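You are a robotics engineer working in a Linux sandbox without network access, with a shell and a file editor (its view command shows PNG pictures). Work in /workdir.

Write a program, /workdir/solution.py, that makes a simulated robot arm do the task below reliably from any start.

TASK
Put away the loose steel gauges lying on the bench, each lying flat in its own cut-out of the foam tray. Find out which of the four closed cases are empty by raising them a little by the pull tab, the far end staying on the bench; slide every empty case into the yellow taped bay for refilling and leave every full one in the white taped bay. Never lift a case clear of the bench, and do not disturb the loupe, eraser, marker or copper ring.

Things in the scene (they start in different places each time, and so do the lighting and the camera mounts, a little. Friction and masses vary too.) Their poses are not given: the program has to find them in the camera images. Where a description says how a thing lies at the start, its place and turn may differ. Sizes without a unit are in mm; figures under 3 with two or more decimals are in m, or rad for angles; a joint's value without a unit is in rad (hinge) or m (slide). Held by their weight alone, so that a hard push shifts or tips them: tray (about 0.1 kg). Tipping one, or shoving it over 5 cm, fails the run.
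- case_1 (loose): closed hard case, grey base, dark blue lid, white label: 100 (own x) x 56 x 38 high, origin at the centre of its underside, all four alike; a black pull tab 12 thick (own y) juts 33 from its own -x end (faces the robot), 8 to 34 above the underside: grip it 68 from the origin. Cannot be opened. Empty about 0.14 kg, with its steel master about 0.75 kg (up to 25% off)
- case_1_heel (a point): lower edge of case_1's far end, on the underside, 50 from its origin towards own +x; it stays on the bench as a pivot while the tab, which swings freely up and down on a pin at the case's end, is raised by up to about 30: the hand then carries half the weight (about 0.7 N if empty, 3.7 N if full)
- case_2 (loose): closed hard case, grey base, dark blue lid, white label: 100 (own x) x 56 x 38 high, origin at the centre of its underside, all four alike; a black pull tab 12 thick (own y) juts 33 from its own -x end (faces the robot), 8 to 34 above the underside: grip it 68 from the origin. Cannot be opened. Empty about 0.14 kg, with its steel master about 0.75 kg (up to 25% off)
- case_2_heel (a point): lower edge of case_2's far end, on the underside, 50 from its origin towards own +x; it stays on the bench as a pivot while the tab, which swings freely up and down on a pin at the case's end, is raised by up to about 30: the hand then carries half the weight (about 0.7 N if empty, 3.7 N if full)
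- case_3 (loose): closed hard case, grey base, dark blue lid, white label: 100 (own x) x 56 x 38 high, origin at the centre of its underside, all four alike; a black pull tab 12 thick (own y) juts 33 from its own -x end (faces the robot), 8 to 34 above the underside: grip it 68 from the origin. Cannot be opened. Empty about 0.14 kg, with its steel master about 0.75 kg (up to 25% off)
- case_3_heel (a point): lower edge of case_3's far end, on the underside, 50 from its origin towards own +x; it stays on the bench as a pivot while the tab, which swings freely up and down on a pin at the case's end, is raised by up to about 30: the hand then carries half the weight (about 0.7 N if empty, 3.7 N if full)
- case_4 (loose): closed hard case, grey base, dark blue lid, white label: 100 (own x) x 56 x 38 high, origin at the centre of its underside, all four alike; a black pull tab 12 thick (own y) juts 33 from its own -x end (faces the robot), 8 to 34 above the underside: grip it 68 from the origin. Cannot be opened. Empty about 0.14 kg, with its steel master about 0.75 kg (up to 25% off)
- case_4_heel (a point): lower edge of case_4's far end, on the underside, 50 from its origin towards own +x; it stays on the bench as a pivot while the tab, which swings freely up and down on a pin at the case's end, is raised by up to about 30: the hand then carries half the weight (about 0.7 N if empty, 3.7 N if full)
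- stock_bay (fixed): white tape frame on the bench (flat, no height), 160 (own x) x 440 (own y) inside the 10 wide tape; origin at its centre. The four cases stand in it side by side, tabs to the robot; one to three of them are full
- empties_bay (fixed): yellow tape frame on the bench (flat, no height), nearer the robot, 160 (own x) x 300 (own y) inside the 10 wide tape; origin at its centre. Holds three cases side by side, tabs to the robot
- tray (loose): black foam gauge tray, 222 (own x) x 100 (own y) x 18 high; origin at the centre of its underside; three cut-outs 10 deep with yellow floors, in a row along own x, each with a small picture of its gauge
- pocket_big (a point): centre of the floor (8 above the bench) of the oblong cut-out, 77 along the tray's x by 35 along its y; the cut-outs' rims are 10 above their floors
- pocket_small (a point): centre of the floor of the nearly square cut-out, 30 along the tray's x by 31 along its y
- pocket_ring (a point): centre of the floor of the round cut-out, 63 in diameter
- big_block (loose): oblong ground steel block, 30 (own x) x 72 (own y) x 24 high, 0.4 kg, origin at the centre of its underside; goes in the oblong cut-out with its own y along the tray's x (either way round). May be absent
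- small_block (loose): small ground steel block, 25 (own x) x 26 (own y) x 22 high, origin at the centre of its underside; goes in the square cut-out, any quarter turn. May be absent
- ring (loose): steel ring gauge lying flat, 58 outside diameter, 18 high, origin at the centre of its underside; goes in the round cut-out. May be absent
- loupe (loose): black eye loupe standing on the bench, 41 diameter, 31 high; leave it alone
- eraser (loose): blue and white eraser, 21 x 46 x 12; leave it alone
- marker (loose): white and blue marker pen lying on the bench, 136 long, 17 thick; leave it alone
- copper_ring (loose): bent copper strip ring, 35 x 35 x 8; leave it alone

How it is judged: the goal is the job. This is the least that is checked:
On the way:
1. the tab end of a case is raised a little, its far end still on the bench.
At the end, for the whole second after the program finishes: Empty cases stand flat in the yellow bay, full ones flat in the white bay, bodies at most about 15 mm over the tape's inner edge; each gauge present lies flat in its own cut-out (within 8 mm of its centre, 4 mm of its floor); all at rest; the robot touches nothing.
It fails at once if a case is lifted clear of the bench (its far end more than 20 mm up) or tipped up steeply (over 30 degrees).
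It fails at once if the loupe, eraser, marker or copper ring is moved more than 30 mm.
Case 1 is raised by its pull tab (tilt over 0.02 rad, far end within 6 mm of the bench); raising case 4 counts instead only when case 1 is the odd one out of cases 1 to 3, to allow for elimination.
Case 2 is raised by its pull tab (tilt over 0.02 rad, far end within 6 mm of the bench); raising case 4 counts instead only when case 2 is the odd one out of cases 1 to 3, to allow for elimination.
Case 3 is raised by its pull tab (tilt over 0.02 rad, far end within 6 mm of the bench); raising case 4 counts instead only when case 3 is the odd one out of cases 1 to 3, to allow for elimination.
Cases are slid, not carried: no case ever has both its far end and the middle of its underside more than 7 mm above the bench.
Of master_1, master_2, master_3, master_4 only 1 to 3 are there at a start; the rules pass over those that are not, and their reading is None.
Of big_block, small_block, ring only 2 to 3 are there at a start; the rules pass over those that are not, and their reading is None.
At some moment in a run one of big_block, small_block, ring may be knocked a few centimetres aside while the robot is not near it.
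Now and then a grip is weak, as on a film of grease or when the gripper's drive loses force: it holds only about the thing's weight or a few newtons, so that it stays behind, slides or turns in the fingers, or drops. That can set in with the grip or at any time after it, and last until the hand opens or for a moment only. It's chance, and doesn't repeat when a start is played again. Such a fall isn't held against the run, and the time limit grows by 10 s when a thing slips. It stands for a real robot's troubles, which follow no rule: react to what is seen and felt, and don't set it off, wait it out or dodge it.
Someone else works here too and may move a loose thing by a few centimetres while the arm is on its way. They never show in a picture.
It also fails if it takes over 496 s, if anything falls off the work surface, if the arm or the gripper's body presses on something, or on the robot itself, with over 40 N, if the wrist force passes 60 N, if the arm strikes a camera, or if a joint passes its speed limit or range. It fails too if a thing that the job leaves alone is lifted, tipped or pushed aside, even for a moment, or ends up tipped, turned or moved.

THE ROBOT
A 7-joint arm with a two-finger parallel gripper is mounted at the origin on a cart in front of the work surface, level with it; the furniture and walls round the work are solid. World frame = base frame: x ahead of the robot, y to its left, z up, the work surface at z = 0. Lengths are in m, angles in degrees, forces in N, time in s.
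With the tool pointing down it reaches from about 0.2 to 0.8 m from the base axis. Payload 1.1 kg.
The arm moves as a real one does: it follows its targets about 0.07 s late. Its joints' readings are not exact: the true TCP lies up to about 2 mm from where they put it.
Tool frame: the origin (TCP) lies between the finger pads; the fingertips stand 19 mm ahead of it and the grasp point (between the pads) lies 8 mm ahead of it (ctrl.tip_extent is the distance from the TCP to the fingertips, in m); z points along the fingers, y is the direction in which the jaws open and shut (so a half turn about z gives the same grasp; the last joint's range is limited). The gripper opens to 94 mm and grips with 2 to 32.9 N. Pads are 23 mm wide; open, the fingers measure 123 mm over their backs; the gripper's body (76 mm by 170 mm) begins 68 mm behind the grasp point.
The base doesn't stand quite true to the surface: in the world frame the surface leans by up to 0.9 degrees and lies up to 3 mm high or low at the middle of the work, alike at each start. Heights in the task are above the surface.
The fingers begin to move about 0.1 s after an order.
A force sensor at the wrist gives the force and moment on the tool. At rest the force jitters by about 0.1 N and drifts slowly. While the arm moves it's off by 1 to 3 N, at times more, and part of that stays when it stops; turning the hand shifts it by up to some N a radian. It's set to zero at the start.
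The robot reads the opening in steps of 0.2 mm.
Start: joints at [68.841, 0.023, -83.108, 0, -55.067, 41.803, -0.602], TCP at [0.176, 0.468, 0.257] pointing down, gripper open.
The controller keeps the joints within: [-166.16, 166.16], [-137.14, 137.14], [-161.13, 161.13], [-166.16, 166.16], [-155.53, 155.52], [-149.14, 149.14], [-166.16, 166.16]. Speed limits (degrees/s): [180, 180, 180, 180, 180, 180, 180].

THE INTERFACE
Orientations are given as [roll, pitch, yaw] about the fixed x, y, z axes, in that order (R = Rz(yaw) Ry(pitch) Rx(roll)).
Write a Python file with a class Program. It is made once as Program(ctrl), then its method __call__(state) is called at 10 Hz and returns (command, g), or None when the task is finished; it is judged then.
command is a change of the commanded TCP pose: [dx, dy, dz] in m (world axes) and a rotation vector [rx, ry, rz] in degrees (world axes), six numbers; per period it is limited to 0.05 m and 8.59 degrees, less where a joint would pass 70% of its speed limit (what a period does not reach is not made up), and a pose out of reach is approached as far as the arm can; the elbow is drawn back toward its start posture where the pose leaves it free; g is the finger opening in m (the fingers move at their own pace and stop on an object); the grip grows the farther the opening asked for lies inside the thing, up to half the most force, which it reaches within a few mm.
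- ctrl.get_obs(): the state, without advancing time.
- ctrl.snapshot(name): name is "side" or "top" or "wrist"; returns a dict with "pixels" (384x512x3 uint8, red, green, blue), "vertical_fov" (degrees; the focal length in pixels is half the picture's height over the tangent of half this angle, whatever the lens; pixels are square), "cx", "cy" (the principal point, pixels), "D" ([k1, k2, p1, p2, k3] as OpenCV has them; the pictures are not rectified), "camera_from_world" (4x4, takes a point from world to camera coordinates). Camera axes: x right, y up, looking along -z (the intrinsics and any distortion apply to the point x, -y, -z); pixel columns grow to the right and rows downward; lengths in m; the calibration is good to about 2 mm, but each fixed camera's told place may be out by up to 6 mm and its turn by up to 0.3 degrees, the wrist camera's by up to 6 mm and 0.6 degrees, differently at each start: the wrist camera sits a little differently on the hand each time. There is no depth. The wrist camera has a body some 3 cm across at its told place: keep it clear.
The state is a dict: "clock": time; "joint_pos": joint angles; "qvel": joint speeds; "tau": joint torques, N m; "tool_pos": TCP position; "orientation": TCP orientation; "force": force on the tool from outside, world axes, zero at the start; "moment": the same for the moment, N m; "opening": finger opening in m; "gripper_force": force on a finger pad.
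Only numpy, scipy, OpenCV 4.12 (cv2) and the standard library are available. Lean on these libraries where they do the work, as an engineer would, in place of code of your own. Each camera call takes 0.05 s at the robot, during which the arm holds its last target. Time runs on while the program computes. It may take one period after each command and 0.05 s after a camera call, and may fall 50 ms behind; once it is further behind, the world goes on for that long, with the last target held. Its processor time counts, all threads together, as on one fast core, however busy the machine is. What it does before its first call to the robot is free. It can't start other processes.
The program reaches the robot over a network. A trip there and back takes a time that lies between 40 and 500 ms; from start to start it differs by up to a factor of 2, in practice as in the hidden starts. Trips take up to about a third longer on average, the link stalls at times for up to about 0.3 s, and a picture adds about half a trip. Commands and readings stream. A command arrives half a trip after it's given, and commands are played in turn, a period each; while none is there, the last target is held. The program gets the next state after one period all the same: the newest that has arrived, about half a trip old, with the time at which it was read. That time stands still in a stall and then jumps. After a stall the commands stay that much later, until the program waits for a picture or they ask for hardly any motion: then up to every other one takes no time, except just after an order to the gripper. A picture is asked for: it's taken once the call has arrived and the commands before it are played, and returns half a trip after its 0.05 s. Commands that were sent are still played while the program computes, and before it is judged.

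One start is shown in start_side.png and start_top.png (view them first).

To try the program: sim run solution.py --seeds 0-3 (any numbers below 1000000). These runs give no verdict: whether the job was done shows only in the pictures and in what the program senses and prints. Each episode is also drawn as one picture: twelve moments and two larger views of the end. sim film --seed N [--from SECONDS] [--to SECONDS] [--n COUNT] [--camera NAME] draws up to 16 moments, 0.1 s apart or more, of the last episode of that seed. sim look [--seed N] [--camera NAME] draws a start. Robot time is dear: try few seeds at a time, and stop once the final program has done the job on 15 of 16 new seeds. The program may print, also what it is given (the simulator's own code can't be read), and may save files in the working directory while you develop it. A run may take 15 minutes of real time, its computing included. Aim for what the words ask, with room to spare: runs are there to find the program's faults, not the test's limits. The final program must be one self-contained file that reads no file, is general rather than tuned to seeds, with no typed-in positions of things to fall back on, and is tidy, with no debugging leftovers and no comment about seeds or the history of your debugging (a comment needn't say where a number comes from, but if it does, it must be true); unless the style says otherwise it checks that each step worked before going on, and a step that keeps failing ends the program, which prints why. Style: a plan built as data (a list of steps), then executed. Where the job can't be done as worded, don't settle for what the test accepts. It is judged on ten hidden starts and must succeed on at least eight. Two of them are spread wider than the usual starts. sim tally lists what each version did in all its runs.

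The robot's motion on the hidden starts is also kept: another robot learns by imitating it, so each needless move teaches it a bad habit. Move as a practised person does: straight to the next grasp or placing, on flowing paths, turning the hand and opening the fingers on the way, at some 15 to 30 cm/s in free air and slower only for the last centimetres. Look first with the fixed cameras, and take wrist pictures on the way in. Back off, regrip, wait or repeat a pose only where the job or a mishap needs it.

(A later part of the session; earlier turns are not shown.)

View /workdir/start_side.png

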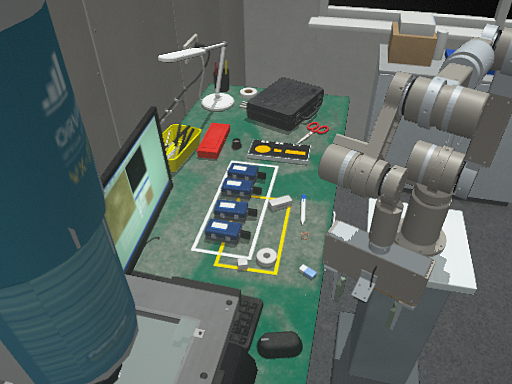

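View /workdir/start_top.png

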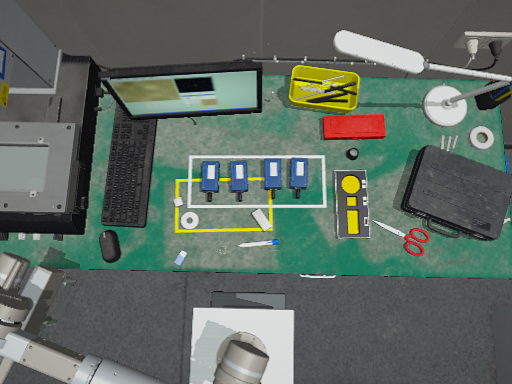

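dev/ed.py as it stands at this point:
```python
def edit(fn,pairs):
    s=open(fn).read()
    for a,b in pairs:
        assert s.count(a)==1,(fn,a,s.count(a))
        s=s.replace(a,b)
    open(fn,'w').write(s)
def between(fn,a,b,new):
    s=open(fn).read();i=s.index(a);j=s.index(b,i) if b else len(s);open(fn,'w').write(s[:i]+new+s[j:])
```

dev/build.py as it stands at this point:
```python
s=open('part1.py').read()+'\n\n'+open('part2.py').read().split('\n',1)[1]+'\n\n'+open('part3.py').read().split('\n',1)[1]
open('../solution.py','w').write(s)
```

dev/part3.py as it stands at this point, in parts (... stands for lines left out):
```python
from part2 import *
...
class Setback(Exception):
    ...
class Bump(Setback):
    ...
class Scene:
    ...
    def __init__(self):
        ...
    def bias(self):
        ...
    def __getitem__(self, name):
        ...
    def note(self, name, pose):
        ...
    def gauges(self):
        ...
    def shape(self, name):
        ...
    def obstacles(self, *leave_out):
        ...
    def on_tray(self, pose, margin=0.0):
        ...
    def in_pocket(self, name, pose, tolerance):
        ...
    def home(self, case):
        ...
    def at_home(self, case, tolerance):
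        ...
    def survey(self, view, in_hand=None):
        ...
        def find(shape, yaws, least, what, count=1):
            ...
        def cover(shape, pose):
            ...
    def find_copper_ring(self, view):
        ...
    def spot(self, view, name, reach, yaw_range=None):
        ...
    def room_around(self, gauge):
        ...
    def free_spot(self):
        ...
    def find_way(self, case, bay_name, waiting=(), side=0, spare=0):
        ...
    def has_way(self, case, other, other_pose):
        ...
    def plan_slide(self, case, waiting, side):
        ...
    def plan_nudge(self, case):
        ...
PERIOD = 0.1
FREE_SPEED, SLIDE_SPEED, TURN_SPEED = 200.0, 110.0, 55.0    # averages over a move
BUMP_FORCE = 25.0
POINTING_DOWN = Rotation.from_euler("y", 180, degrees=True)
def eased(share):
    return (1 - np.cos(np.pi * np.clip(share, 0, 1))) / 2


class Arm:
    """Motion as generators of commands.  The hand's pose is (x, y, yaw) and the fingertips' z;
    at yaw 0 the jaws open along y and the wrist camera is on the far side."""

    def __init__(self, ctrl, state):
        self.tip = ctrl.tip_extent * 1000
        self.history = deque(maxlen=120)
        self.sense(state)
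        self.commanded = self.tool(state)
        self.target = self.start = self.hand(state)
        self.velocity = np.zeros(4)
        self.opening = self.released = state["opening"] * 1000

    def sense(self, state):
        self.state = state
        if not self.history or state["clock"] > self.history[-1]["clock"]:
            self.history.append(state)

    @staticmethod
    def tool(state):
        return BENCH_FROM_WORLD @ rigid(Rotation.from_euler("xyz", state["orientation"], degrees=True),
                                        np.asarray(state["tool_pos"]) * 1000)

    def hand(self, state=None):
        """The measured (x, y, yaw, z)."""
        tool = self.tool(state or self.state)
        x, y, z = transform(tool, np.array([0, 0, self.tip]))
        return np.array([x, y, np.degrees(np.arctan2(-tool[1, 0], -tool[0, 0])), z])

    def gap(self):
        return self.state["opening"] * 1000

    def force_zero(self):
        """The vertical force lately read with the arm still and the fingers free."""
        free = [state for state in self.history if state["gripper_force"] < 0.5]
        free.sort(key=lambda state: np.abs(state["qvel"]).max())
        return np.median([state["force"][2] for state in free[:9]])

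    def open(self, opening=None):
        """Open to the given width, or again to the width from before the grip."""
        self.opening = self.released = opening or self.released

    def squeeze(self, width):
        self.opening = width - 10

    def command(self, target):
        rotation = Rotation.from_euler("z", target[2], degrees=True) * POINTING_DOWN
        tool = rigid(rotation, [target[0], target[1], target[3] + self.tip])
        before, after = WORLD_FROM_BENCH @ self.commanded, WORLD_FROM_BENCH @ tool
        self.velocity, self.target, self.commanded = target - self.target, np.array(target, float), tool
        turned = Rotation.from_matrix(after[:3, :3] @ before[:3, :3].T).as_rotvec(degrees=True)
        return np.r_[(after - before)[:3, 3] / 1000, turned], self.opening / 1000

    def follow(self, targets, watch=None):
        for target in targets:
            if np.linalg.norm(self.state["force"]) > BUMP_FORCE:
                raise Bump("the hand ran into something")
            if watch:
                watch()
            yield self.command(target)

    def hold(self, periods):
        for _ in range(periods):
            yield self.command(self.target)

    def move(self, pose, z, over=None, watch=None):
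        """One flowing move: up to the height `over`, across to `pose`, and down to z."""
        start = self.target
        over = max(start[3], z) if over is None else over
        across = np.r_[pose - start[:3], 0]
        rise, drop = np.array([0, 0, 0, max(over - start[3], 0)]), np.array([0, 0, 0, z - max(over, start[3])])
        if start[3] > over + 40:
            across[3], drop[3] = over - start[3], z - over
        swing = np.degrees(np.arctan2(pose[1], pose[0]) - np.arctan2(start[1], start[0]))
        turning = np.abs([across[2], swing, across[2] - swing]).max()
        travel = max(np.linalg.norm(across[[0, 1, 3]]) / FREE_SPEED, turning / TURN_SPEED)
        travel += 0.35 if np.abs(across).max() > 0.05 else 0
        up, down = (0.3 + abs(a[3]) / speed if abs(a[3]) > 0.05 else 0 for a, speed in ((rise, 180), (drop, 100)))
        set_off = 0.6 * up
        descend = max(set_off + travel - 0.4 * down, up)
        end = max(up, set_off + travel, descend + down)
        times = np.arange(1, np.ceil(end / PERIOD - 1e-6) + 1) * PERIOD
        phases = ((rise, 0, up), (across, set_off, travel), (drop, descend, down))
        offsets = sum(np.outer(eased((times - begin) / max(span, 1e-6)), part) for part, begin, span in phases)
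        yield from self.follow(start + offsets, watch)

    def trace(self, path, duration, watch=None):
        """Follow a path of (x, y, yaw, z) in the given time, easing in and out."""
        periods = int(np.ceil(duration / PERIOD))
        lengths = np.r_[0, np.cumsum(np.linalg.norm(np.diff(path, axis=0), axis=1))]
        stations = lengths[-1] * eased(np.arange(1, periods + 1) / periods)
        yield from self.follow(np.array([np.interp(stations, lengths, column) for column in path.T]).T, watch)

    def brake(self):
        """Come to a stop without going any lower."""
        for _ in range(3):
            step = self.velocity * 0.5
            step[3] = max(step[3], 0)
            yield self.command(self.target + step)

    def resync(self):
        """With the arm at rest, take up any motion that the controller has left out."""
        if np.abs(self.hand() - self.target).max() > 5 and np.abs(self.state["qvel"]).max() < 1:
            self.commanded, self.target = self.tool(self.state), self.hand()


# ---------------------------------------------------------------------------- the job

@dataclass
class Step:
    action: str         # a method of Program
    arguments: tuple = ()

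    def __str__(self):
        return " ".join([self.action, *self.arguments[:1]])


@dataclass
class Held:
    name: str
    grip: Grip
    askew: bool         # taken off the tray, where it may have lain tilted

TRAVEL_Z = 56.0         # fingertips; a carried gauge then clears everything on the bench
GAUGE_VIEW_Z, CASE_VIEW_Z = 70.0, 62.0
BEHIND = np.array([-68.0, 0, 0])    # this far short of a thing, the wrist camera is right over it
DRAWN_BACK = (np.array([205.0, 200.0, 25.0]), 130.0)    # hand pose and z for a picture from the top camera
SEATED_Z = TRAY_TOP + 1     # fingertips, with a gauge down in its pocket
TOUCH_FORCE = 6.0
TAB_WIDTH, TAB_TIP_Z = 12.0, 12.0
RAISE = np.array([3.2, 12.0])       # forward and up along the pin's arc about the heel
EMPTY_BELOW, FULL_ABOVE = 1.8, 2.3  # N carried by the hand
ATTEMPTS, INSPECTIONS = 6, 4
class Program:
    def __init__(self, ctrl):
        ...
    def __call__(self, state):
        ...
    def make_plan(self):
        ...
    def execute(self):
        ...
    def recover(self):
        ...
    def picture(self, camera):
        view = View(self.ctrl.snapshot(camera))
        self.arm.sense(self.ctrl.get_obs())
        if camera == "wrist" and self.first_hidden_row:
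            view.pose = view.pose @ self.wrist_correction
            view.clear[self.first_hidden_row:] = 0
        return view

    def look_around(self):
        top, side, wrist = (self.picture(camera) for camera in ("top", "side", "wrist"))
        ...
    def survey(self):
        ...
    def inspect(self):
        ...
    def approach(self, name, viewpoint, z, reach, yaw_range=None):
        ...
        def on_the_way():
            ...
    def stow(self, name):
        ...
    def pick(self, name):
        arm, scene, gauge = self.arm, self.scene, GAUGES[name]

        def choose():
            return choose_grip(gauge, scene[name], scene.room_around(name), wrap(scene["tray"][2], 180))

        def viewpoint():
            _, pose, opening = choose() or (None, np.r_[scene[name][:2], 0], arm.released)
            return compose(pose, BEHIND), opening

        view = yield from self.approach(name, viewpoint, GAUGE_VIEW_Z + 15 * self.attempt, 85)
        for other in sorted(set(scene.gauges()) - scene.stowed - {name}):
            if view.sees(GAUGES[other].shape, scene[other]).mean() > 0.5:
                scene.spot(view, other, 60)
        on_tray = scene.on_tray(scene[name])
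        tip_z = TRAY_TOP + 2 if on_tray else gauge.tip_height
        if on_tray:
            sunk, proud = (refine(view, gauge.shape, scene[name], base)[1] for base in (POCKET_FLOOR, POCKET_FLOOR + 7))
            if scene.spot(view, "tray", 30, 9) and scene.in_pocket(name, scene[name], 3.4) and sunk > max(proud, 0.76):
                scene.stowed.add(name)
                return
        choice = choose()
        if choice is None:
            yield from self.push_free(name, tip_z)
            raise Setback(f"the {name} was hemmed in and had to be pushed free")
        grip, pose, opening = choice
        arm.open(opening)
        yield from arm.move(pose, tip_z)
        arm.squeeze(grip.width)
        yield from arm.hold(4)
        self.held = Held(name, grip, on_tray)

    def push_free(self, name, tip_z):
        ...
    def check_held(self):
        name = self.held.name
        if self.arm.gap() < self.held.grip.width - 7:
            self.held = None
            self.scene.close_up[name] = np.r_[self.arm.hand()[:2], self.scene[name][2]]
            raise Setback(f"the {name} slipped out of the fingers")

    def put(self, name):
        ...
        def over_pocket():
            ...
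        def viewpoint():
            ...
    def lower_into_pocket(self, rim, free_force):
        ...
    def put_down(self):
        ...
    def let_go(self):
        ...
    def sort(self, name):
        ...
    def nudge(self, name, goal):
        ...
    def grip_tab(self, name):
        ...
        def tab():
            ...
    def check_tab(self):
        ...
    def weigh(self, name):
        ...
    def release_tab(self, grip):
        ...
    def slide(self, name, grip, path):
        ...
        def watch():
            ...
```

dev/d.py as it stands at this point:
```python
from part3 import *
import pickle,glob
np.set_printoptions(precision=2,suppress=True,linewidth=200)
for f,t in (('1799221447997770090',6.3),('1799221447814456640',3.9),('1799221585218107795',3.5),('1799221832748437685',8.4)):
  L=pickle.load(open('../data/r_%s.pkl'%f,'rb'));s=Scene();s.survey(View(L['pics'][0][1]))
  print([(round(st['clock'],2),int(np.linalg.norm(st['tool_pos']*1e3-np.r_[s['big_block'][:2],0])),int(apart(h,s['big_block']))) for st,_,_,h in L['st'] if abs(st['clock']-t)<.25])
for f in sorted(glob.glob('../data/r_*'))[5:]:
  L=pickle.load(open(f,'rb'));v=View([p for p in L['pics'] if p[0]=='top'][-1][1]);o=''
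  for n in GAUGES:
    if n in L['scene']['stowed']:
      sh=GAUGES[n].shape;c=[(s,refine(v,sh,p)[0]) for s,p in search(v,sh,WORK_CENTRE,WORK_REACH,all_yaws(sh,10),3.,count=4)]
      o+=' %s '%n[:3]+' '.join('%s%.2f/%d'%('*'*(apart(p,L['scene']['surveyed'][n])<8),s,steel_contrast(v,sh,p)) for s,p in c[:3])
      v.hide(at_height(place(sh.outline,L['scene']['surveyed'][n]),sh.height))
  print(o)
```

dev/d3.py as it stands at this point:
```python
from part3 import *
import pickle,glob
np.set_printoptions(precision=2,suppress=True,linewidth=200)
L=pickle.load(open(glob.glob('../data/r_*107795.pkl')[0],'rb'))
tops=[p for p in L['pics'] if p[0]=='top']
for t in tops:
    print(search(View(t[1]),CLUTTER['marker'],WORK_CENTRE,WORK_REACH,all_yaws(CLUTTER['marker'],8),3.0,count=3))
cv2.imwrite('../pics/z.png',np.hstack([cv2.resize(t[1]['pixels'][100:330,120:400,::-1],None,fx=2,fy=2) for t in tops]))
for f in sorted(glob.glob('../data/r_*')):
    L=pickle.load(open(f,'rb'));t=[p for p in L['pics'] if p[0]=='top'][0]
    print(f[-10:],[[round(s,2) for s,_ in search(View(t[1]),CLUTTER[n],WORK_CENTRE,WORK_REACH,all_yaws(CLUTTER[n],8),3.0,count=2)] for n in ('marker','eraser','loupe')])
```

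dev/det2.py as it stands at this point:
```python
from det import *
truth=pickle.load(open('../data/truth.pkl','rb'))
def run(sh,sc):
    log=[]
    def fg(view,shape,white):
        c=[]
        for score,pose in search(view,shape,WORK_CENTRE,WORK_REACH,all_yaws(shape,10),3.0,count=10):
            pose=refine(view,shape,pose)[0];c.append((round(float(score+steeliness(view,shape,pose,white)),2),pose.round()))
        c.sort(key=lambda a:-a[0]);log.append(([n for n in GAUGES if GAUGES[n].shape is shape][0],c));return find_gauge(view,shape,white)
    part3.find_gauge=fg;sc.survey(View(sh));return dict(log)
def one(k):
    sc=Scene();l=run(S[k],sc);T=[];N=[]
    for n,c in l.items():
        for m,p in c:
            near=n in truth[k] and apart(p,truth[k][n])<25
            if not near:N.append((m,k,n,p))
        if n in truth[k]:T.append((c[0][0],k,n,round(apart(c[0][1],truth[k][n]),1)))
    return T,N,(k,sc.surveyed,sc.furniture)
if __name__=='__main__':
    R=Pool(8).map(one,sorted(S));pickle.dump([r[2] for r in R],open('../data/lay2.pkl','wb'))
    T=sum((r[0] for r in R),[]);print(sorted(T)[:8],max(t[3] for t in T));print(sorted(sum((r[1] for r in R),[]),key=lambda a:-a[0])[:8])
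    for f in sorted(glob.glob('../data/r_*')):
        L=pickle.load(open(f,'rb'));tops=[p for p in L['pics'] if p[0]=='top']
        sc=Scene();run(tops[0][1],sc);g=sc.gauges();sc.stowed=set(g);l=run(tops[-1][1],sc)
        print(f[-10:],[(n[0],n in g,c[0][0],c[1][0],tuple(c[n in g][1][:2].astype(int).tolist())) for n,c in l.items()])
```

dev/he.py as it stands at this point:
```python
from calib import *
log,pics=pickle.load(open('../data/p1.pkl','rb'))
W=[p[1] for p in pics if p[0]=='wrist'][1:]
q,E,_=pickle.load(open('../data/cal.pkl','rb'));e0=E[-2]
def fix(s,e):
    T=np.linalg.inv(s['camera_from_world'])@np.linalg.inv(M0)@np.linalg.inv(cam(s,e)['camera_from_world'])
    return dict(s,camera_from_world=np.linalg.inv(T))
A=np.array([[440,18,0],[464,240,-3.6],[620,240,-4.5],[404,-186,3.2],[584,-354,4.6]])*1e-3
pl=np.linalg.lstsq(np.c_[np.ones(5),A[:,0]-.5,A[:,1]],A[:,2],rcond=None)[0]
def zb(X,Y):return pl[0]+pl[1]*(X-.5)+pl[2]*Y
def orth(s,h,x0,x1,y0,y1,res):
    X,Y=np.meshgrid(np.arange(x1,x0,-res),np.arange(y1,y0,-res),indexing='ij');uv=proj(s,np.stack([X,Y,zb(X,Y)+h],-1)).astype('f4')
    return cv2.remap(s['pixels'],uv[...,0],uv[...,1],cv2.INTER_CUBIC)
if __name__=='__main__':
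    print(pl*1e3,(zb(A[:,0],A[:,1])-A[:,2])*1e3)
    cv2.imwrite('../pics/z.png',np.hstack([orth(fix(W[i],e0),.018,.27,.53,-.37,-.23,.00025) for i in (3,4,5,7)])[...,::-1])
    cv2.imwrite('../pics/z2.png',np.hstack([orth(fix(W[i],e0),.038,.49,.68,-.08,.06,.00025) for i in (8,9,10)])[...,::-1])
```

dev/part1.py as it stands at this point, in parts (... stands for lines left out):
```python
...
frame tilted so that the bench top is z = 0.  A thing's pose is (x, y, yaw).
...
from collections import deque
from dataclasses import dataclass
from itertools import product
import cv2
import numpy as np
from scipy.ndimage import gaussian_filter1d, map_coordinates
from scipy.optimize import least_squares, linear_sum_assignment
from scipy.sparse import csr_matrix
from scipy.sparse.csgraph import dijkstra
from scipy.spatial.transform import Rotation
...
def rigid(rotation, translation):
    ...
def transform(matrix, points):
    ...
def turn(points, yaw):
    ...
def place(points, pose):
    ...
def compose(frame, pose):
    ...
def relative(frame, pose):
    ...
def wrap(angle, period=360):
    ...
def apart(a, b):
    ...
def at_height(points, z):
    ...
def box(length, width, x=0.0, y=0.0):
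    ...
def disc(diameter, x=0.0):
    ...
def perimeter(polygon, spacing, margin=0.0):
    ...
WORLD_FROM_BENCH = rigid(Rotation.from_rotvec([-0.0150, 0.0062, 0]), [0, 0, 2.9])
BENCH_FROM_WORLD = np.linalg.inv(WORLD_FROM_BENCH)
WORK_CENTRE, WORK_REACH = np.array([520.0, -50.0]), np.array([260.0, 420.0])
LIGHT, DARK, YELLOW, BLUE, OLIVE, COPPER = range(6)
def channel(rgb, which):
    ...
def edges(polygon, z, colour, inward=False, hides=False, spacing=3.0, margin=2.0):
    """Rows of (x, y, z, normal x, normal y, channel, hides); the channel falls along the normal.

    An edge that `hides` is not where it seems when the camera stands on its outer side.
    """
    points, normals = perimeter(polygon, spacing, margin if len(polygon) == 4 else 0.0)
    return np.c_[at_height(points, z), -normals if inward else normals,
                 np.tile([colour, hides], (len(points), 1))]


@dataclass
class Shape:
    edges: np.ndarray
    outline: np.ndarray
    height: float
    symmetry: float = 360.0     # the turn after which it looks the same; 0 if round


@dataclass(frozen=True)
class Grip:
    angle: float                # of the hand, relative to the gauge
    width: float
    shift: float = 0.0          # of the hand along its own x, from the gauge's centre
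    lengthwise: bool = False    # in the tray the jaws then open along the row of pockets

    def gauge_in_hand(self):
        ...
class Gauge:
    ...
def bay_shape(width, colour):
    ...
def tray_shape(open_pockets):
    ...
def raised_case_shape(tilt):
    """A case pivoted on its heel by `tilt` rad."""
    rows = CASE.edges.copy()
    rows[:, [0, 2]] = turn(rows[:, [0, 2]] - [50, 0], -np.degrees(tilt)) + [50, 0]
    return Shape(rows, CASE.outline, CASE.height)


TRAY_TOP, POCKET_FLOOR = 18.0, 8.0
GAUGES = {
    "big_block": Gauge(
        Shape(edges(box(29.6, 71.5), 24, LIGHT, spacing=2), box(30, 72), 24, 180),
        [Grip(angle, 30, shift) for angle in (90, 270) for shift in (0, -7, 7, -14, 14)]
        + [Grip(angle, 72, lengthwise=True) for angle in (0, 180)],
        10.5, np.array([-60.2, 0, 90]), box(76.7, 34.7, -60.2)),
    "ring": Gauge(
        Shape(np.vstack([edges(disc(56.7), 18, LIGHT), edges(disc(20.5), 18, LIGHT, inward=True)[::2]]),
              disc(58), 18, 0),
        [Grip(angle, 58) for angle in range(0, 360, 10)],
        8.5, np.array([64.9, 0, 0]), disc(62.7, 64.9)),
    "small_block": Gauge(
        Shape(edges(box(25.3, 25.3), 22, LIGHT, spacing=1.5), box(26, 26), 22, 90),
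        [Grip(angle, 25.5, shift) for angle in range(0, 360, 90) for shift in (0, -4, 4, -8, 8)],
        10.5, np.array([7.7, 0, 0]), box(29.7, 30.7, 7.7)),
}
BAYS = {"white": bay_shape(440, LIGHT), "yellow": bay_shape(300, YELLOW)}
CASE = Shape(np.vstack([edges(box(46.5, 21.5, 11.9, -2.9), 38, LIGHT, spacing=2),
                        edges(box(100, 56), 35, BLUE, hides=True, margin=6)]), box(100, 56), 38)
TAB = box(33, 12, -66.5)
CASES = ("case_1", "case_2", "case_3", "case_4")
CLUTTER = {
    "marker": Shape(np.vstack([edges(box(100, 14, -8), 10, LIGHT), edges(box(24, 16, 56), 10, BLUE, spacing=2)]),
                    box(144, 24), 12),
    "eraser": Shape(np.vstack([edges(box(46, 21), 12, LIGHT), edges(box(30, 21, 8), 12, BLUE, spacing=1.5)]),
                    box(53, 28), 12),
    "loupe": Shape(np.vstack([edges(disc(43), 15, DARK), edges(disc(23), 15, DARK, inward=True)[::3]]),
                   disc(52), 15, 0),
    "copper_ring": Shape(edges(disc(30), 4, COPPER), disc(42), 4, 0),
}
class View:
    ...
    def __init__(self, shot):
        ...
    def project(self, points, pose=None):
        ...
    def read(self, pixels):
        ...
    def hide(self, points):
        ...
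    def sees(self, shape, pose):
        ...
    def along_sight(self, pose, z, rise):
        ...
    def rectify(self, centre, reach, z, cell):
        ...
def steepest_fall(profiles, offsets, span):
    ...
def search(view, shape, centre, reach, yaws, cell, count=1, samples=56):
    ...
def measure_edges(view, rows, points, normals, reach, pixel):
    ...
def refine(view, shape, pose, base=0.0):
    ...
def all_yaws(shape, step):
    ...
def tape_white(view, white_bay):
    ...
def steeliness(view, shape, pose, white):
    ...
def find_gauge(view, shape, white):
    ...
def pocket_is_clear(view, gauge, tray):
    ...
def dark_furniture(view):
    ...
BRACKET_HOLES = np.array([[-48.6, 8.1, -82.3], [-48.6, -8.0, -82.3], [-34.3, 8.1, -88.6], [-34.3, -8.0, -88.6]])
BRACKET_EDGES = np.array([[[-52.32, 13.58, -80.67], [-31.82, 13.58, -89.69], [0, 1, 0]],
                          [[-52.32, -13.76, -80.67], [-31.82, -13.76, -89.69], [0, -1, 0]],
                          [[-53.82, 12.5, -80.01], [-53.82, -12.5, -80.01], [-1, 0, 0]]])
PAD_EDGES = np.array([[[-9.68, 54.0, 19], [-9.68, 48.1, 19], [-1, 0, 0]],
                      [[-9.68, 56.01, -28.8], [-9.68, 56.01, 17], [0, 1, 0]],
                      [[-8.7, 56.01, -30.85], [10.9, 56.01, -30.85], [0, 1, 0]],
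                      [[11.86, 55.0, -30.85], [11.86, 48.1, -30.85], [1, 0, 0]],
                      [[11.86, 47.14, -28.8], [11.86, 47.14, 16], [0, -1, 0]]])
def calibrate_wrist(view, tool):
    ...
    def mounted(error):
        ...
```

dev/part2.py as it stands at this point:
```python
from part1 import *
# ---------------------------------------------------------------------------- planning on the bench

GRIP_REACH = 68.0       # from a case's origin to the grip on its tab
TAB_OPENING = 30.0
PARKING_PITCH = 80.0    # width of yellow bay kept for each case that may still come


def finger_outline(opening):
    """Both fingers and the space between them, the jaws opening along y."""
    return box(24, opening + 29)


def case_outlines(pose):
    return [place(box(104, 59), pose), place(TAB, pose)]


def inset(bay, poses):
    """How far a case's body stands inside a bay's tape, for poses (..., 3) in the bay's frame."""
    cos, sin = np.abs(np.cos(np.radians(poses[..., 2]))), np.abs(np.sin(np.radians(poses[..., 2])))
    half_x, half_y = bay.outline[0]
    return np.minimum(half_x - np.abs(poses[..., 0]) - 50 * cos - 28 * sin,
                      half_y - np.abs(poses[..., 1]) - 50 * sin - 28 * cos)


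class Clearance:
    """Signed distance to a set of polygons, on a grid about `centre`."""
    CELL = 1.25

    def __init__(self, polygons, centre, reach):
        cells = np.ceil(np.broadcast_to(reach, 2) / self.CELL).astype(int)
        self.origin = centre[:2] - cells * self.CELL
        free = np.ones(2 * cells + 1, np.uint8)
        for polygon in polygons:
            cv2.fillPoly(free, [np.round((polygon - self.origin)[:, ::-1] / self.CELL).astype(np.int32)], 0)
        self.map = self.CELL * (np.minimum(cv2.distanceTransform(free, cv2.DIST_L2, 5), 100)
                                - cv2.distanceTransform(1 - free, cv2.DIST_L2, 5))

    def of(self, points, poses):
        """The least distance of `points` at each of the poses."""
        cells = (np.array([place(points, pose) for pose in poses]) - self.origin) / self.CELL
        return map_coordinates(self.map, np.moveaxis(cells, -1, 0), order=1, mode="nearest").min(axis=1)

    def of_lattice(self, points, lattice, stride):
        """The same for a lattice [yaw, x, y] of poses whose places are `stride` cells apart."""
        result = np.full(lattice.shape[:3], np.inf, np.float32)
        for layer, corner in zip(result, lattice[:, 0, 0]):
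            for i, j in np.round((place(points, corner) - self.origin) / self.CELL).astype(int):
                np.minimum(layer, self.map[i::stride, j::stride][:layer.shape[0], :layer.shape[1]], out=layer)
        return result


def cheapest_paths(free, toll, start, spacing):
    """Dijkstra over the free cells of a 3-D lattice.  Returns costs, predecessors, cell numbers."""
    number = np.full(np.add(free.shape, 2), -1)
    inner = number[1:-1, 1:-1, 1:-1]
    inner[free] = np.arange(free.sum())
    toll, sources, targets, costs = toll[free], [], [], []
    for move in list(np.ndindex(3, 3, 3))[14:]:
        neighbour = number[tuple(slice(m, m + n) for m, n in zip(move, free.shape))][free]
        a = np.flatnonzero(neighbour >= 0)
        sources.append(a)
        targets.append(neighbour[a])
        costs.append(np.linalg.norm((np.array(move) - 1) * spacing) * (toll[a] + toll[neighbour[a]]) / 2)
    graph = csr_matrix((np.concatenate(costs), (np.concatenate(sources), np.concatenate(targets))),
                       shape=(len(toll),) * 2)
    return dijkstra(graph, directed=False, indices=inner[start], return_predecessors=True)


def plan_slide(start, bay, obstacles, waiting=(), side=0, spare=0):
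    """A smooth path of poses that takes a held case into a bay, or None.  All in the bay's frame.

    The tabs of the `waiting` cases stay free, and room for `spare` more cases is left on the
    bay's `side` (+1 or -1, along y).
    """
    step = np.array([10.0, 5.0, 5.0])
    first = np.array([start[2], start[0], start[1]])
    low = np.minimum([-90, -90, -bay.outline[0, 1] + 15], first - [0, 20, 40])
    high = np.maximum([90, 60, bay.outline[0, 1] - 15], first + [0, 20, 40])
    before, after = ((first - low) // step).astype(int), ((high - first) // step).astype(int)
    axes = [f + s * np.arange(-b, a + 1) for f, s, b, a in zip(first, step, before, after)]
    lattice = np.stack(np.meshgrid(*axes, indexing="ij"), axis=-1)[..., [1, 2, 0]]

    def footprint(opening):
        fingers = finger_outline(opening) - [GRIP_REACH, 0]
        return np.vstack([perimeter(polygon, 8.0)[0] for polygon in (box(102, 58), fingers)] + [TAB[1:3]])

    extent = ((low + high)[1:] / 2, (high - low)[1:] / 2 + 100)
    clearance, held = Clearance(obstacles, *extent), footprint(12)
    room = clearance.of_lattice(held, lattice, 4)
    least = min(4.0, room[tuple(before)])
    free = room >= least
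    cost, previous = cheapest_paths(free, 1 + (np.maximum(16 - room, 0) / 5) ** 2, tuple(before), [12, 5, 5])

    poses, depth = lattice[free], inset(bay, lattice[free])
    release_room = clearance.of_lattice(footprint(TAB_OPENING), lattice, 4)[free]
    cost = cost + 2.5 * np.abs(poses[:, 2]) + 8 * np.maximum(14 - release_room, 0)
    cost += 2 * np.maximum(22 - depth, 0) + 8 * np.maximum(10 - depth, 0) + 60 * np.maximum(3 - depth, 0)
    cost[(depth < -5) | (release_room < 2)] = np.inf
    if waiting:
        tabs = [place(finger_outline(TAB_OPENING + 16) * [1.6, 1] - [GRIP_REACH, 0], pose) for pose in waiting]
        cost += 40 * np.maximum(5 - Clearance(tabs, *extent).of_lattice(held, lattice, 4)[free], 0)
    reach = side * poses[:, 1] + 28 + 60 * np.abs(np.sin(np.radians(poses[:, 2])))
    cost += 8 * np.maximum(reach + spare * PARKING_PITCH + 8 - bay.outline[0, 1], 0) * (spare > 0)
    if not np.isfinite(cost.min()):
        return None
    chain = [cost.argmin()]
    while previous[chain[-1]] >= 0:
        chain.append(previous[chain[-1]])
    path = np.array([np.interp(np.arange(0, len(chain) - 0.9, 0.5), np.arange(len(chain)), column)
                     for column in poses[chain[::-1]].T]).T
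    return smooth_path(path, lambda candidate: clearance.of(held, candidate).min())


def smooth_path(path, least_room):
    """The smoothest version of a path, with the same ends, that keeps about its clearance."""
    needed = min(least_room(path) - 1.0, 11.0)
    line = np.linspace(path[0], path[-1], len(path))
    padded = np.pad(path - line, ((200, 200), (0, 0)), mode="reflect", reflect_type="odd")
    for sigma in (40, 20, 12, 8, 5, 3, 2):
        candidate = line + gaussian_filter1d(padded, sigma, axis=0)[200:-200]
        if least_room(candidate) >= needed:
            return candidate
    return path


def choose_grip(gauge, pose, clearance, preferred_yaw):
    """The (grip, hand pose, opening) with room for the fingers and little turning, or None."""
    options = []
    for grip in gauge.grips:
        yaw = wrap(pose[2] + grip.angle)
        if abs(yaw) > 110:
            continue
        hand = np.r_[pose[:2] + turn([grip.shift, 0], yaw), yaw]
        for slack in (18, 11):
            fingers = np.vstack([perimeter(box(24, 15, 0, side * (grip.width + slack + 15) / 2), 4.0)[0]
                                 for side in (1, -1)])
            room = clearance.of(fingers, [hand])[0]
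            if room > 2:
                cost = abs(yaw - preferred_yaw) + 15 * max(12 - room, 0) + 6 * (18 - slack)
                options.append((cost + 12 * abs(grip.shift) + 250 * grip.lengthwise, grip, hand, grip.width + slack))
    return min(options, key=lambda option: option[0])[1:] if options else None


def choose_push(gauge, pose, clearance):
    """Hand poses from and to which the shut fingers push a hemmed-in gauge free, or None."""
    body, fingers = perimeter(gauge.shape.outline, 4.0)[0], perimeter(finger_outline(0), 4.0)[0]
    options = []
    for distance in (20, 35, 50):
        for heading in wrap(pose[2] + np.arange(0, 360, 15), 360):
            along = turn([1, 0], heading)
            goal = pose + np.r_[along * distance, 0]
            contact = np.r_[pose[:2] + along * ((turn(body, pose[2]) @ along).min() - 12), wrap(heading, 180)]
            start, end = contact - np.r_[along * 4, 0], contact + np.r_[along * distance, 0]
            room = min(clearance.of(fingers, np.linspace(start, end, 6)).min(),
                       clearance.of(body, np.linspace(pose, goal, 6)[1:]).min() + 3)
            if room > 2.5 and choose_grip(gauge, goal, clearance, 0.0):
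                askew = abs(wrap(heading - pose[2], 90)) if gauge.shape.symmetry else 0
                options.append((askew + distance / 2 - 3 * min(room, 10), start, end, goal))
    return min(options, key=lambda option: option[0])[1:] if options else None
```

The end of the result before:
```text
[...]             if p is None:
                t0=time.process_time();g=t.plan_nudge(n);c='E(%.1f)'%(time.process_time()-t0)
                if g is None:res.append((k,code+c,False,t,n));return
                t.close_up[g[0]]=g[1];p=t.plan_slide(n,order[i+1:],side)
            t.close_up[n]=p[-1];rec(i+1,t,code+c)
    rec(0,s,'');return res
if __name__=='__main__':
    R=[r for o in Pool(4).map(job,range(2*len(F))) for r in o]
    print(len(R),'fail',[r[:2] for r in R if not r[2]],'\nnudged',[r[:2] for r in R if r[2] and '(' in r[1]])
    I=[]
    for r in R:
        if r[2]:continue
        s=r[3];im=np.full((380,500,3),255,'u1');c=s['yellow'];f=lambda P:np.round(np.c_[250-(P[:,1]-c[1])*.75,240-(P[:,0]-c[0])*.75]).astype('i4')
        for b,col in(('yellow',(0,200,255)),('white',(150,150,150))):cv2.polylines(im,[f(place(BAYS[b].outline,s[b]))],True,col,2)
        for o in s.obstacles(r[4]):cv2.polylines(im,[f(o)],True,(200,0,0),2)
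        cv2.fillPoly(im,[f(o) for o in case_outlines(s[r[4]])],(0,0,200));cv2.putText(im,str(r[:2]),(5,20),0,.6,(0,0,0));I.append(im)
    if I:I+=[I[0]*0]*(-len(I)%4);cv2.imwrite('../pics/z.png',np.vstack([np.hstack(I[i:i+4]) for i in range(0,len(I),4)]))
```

```bash
cd /workdir/dev; cat > fix11.py <<'EOF'
from ed import edit
edit('part3.py',[
("""            view.clear[self.first_hidden_row:] = 0
""","""            view.clear[self.first_hidden_row:] = 0
        if camera == "top":         # keep the hand and wrist from being taken for steel gauges
            around = place(disc(200), self.arm.target[:3])
            view.hide(np.vstack([at_height(around, self.arm.target[3] + rise) for rise in (0, 350)]))
"""),])
EOF
python3 fix11.py; python3 build.py
cat > det3.py <<'EOF'
from det2 import *
import det2
for f in sorted(glob.glob('../data/r_*')):
    L=pickle.load(open(f,'rb'));tops=[p for p in L['pics'] if p[0]=='top']
    det2.View=part1.View
    sc=Scene();run(tops[0][1],sc);g=sc.gauges();sc.stowed=set(g)
    t=L['st'][min(tops[-1][2],len(L['st']))-1][1]
    def V(sh):
        v=part1.View(sh);a=place(disc(200),t[:3]);v.hide(np.vstack([at_height(a,t[3]+r) for r in (0,350)]));
        cv2.imwrite('../pics/z.png',sh['pixels'][:,:,::-1]//np.where(v.clear>0,1,2)[...,None].astype('u1'));return v
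    det2.View=V;l=run(tops[-1][1],sc)
    print(f[-10:],[(n[0],n in g,c[0][0],c[1][0],tuple(c[n in g][1][:2].astype(int).tolist())) for n,c in l.items()])
EOF
OMP_NUM_THREADS=1 OPENBLAS_NUM_THREADS=1 python3 det3.py
cat > mc3.py <<'EOF'
from part3 import *
import pickle
from multiprocessing import Pool
LAY=pickle.load(open('../data/lay2.pkl','rb'))
def job(i):
    k,sv,fur=LAY[i];rng=np.random.default_rng(k);out=[]
    for n in GAUGES:
        if n not in sv:continue
        for t in range(7):
            s=Scene();s.surveyed=dict(sv);s.furniture=fur;G=GAUGES[n]
            if t:
                real=[]
                for m in sv:
                    if m in CASES:real+=[place(box(100,56),sv[m]),place(TAB,sv[m])]
                    elif m=='tray':real.append(place(box(222,100),sv[m]))
                    elif m not in BAYS and m!=n:real.append(place(s.shape(m).outline*(1 if m in GAUGES else .85),sv[m]))
                C=Clearance(real+fur,sv[n],160);d=np.r_[turn([rng.uniform(20,70),0],rng.uniform(0,360)),rng.normal(0,15)]
                P=np.linspace(sv[n],sv[n]+d,50);r=C.of(perimeter(G.shape.outline,3.)[0],P);bad=np.flatnonzero(r<.3)
                s.surveyed[n]=P[max(bad[0]-1,0)] if len(bad) else P[-1]
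            for m in GAUGES:
                if m!=n and m in sv and t%2:del s.surveyed[m]
            c=s.room_around(n);g=choose_grip(G,s[n],c,0.);res='grip' if g else 'push' if choose_push(G,s[n],c) else 'none'
            out.append((k,n,t>0,res,s if res=='none' else None))
    return out
if __name__=='__main__':
    R=sum(Pool(8).map(job,range(len(LAY))),[]);from collections import Counter
    print(sorted(Counter(r[1:4] for r in R).items()));I=[]
    for r in R:
        if r[3]!='none':continue
        s=r[4];c=s[r[1]];im=np.full((240,240,3),255,'u1');f=lambda P:np.round(np.c_[120-(P[:,1]-c[1]),120-(P[:,0]-c[0])]).astype('i4')
        for o in s.obstacles(r[1])+s.furniture:cv2.polylines(im,[f(o)],True,(200,0,0),1)
        cv2.fillPoly(im,[f(place(GAUGES[r[1]].shape.outline,c))],(0,0,200));cv2.putText(im,str(r[:3]),(5,14),0,.45,(0,0,0));im[0]=0;im[:,0]=0;I.append(im)
    I=I[:24]
    if I:I+=[I[0]*0]*(-len(I)%6);cv2.imwrite('../pics/z2.png',np.vstack([np.hstack(I[i:i+6]) for i in range(0,len(I),6)]))
EOF
OMP_NUM_THREADS=1 OPENBLAS_NUM_THREADS=1 python3 mc3.py
```

View /workdir/pics/z2.png

```text
008083.pkl [('b', True, 1.35, 0.6, (495, -266)), ('r', True, 1.37, 0.21, (329, -346)), ('s', True, 1.33, 0.75, (486, -352))]
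095131.pkl [('r', True, 1.38, 0.25, (304, -323)), ('s', True, 1.34, 0.64, (408, 66)), ('b', False, 0.29, 0.28, (408, 129))]
[(('big_block', False, 'grip'), 144), (('big_block', True, 'grip'), 850), (('big_block', True, 'none'), 8), (('big_block', True, 'push'), 6), (('ring', False, 'grip'), 138), (('ring', True, 'grip'), 828), (('small_block', False, 'grip'), 143), (('small_block', True, 'grip'), 842), (('small_block', True, 'none'), 15), (('small_block', True, 'push'), 1)]
Traceback (most recent call last):
  File "/workdir/dev/det3.py", line 11, in <module>
    det2.View=V;l=run(tops[-1][1],sc)
                  ~~~^^^^^^^^^^^^^^^^
  File "/workdir/dev/det2.py", line 10, in run
    part3.find_gauge=fg;sc.survey(View(sh));return dict(log)
                        ~~~~~~~~~^^^^^^^^^^
  File "/workdir/dev/part3.py", line 81, in survey
    cases = find(CASE, np.arange(-96, 97, 6), 0.65, "four cases", count=4)
  File "/workdir/dev/part3.py", line 71, in find
    raise Setback(f"the top camera does not see {what}")
part3.Setback: the top camera does not see four cases
```

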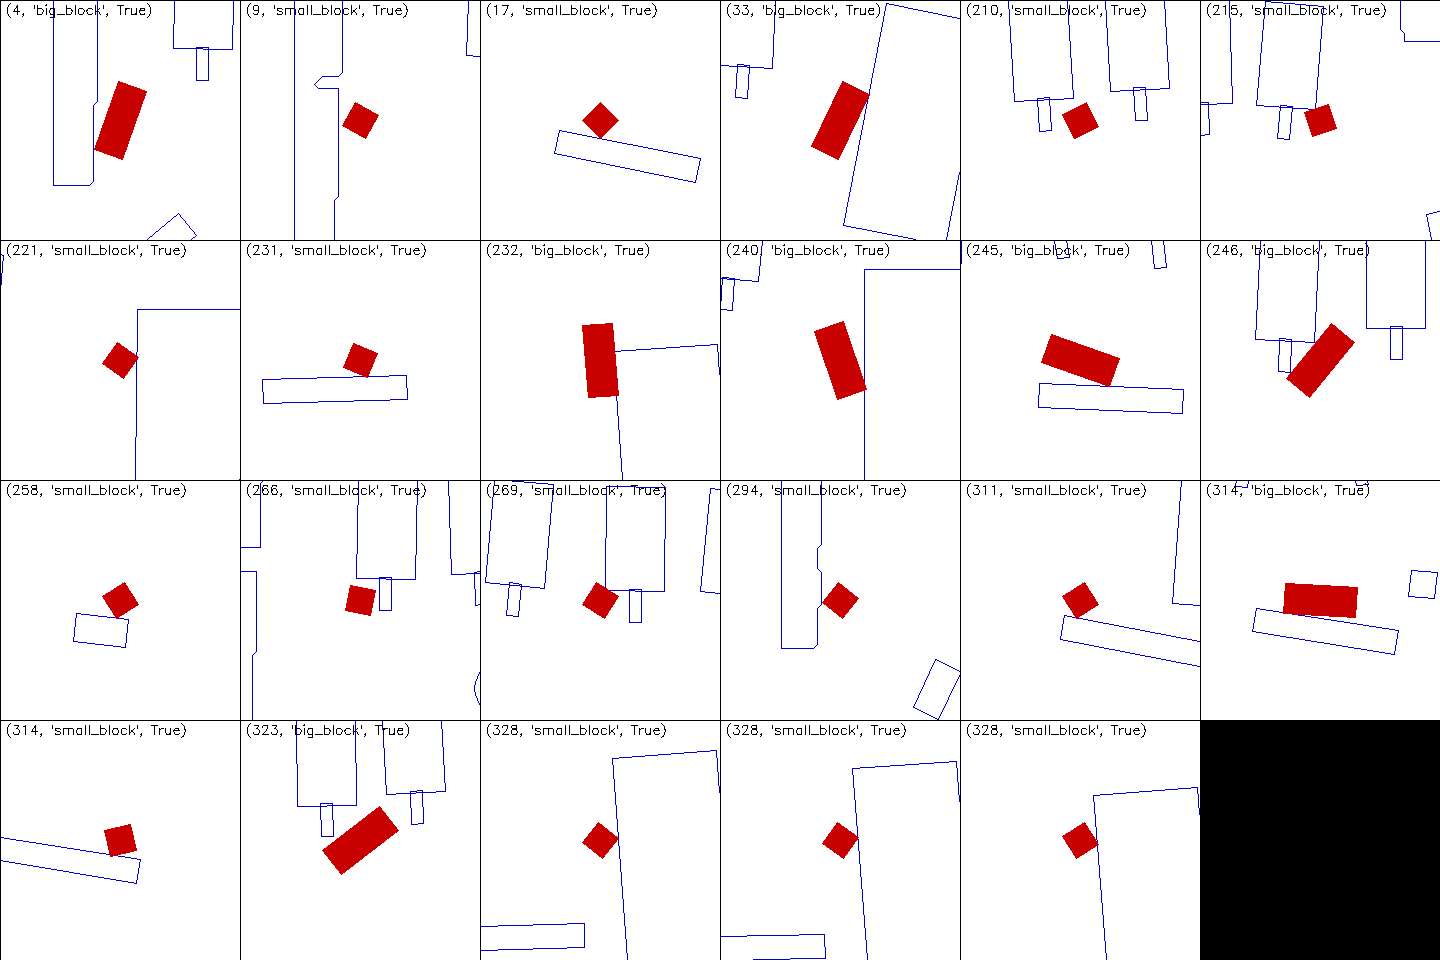

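```bash
cd /workdir/dev; cat > fix12.py <<'EOF'
from ed import edit
edit('part1.py',[
("""    lengthwise: bool = False    # in the tray the jaws then open along the row of pockets
""","""    lengthwise: bool = False    # in the tray the jaws then open along the row of pockets
    by_corners: bool = False    # good only for taking it out of a tight spot
"""),
("""        + [Grip(angle, 72, lengthwise=True) for angle in (0, 180)],
""","""        + [Grip(angle, 72, shift, lengthwise=True) for angle in (0, 180) for shift in (0, -5, 5)]
        + [Grip(angle, 78, by_corners=True) for angle in (-24, -14, 14, 24, 156, 166, 194, 204)],
"""),
("""for shift in (0, -4, 4, -8, 8)],
""","""for shift in (0, -4, 4, -8, 8)]
        + [Grip(angle + skew, 35, shift, by_corners=True)
           for angle in range(45, 360, 90) for skew in (0, -15, 15) for shift in (0, -4, 4)],
"""),])
edit('part2.py',[
("""                options.append((cost + 12 * abs(grip.shift) + 250 * grip.lengthwise, grip, hand, grip.width + slack))
""","""                cost += 12 * abs(grip.shift) + 250 * grip.lengthwise + 500 * grip.by_corners
                options.append((cost, grip, hand, grip.width + slack))
"""),
("""        for slack in (18, 11):
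""","""        for slack in (min(18, MAX_OPENING - grip.width), 11):
"""),
("""TAB_OPENING = 30.0
""","""TAB_OPENING, MAX_OPENING = 30.0, 94.0
"""),])
edit('part3.py',[
("""    askew: bool         # taken off the tray, where it may have lain tilted
""","""    askew: bool         # held by its corners, or taken off the tray, where it may have lain tilted
"""),
("""        arm.squeeze(grip.width)
        yield from arm.hold(4)
        self.held = Held(name, grip, on_tray)
""","""        arm.squeeze(grip.width - 10 * grip.by_corners)
        yield from arm.hold(4)
        self.held = Held(name, grip, on_tray or grip.by_corners)
"""),
("""        if self.arm.gap() < self.held.grip.width - 7:
""","""        if self.arm.gap() < self.held.grip.width - (16 if self.held.grip.by_corners else 7):
"""),
])
EOF
python3 fix12.py; python3 build.py; sed -i 's/    det2.View=part1.View/    if len(tops)<2:continue\n    det2.View=part1.View/' det3.py
export OMP_NUM_THREADS=1 OPENBLAS_NUM_THREADS=1; python3 det3.py
sed -i "s/res='grip' if g else/res=('corner' if g[0].by_corners else 'len' if g[0].lengthwise else 'shift' if g[0].shift else 'grip') if g else/" mc3.py; python3 mc3.py; cat inject.txt | head -50; cat inj.py | tail -3
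```

```text
008083.pkl [('b', True, 1.35, 0.6, (495, -266)), ('r', True, 1.37, 0.21, (329, -346)), ('s', True, 1.33, 0.75, (486, -352))]
095131.pkl [('r', True, 1.38, 0.25, (304, -323)), ('s', True, 1.34, 0.64, (408, 66)), ('b', False, 0.29, 0.28, (408, 129))]
324584.pkl [('b', True, 1.35, 0.74, (478, -249)), ('s', True, 1.35, 0.59, (536, -260)), ('r', False, 0.11, 0.04, (422, -47))]
132428.pkl [('b', True, 1.33, 0.73, (502, -348)), ('r', True, 1.37, 0.47, (503, -346)), ('s', True, 1.34, 0.72, (503, -368))]
456640.pkl [('b', True, 1.35, 0.72, (502, -337)), ('r', True, 1.38, 0.02, (510, 68)), ('s', True, 1.35, 0.74, (505, -360))]
770090.pkl [('b', True, 1.37, 0.62, (414, -261)), ('r', True, 1.38, -0.16, (515, 195)), ('s', False, 0.57, 0.5, (413, 54))]
967192.pkl [('b', True, 1.34, 0.75, (482, -362)), ('s', True, 1.35, 0.65, (483, -386)), ('r', False, -0.11, -0.13, (745, 207))]
787797.pkl [('b', True, 1.34, 0.79, (312, -294)), ('r', True, 1.37, 0.11, (413, -387)), ('s', True, 1.34, 0.65, (409, -368))]
958573.pkl [('b', True, 1.35, 0.57, (427, -230)), ('r', True, 1.38, -0.14, (732, 289)), ('s', True, 1.34, 0.69, (379, -268))]
107795.pkl [('b', True, 1.34, 0.75, (527, -319)), ('r', True, 1.38, 0.3, (528, -38)), ('s', True, 1.34, 0.83, (530, -341))]
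836354.pkl [('r', True, 1.38, -0.04, (511, -462)), ('s', True, 1.35, 0.45, (387, -345)), ('b', False, 0.17, -0.05, (417, -31))]
437685.pkl [('b', True, 1.35, 0.72, (420, -283)), ('s', True, 1.33, 0.7, (436, -365)), ('r', False, -0.07, -0.12, (535, 47))]
418122.pkl [('b', True, 1.35, 0.76, (310, -238)), ('s', True, 1.34, 0.89, (412, -302)), ('r', False, -0.06, -0.48, (418, 93))]
518342.pkl [('b', True, 1.37, 0.77, (464, -280)), ('r', True, 1.38, 0.15, (520, 67)), ('s', True, 1.34, 0.69, (398, -303))]
948562.pkl [('b', True, 1.34, 0.78, (501, -343)), ('r', True, 1.38, 0.03, (677, 176)), ('s', True, 1.3, 0.65, (561, -359))]
019948.pkl [('b', True, 1.36, 0.76, (471, -233)), ('s', True, 1.35, 0.75, (472, -257)), ('r', False, 0.17, 0.01, (423, -47))]
676648.pkl [('b', True, 1.35, 0.76, (476, -248)), ('s', True, 1.35, 0.68, (412, -282)), ('r', False, 0.16, 0.04, (421, -47))]
267616.pkl [('b', True, 1.34, 0.73, (501, -345)), ('r', True, 1.38, 0.01, (677, 176)), ('s', True, 1.35, 0.63, (501, -370))]
627574.pkl [('r', True, 1.38, 0.44, (466, -356)), ('s', True, 1.34, 0.81, (470, -377)), ('b', False, 0.34, 0.18, (507, -18))]
[(('big_block', False, 'grip'), 144), (('big_block', True, 'corner'), 6), (('big_block', True, 'grip'), 764), (('big_block', True, 'len'), 57), (('big_block', True, 'none'), 1), (('big_block', True, 'shift'), 36), (('ring', False, 'grip'), 138), (('ring', True, 'grip'), 828), (('small_block', False, 'grip'), 143), (('small_block', True, 'corner'), 16), (('small_block', True, 'grip'), 756), (('small_block', True, 'shift'), 86)]
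_put=_P.put;_lower=_P.lower_into_pocket;_cg=choose_grip;_weigh=_P.weigh;_ps=Scene.plan_slide
N={'low':0,'cg':0,'w':0,'ps':0,'drop':0}
def lower(s,rim,f):
    N['low']+=1
    if N['low']<=2: yield from s.arm.trace(np.array([s.arm.target,s.arm.target+[0,5,0,0]]),.6);yield from s.arm.hold(3)
    return (yield from _lower(s,rim,f))
Program.lower_into_pocket=lower
_pick=_P.pick;_pf=_P.push_free
def pick(s,name):
    global choose_grip
    if N['low']>=3 and N['cg']==0 and not s.scene.on_tray(s.scene[name]): N['cg']=1;choose_grip=lambda *a:None
    yield from _pick(s,name)
def pf(s,*a):
    global choose_grip
    choose_grip=_cg
    yield from _pf(s,*a)
Program.pick=pick;Program.push_free=pf
_ch=_P.check_held
def ch(s):
    if N['cg']==1 and N['drop']==0 and s.scene[s.held.name][1]>-30 and s.arm.target[3]>55 and -120<s.arm.target[1]<-60: N['drop']=1;s.arm.opening=s.held.grip.width+6;N['t']=0
    elif N['drop']==1:
        N['t']+=1
        if N['t']==4:s.arm.opening=s.held.grip.width-10;N['drop']=2
    _ch(s)
Program.check_held=ch
def weigh(s,name):
    N['w']+=1
    if N['w']==2:s.arm.opening=12.6;yield from s.arm.hold(3)
    yield from _weigh(s,name)
Program.weigh=weigh
def ps(sc,case,waiting=(),side=0):
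    if side and not waiting and N['ps']==0:N['ps']=1;return None
    return _ps(sc,case,waiting,side)
Scene.plan_slide=ps
    if side and not waiting and N['ps']==0:N['ps']=1;return None
    return _ps(sc,case,waiting,side)
Scene.plan_slide=ps
```

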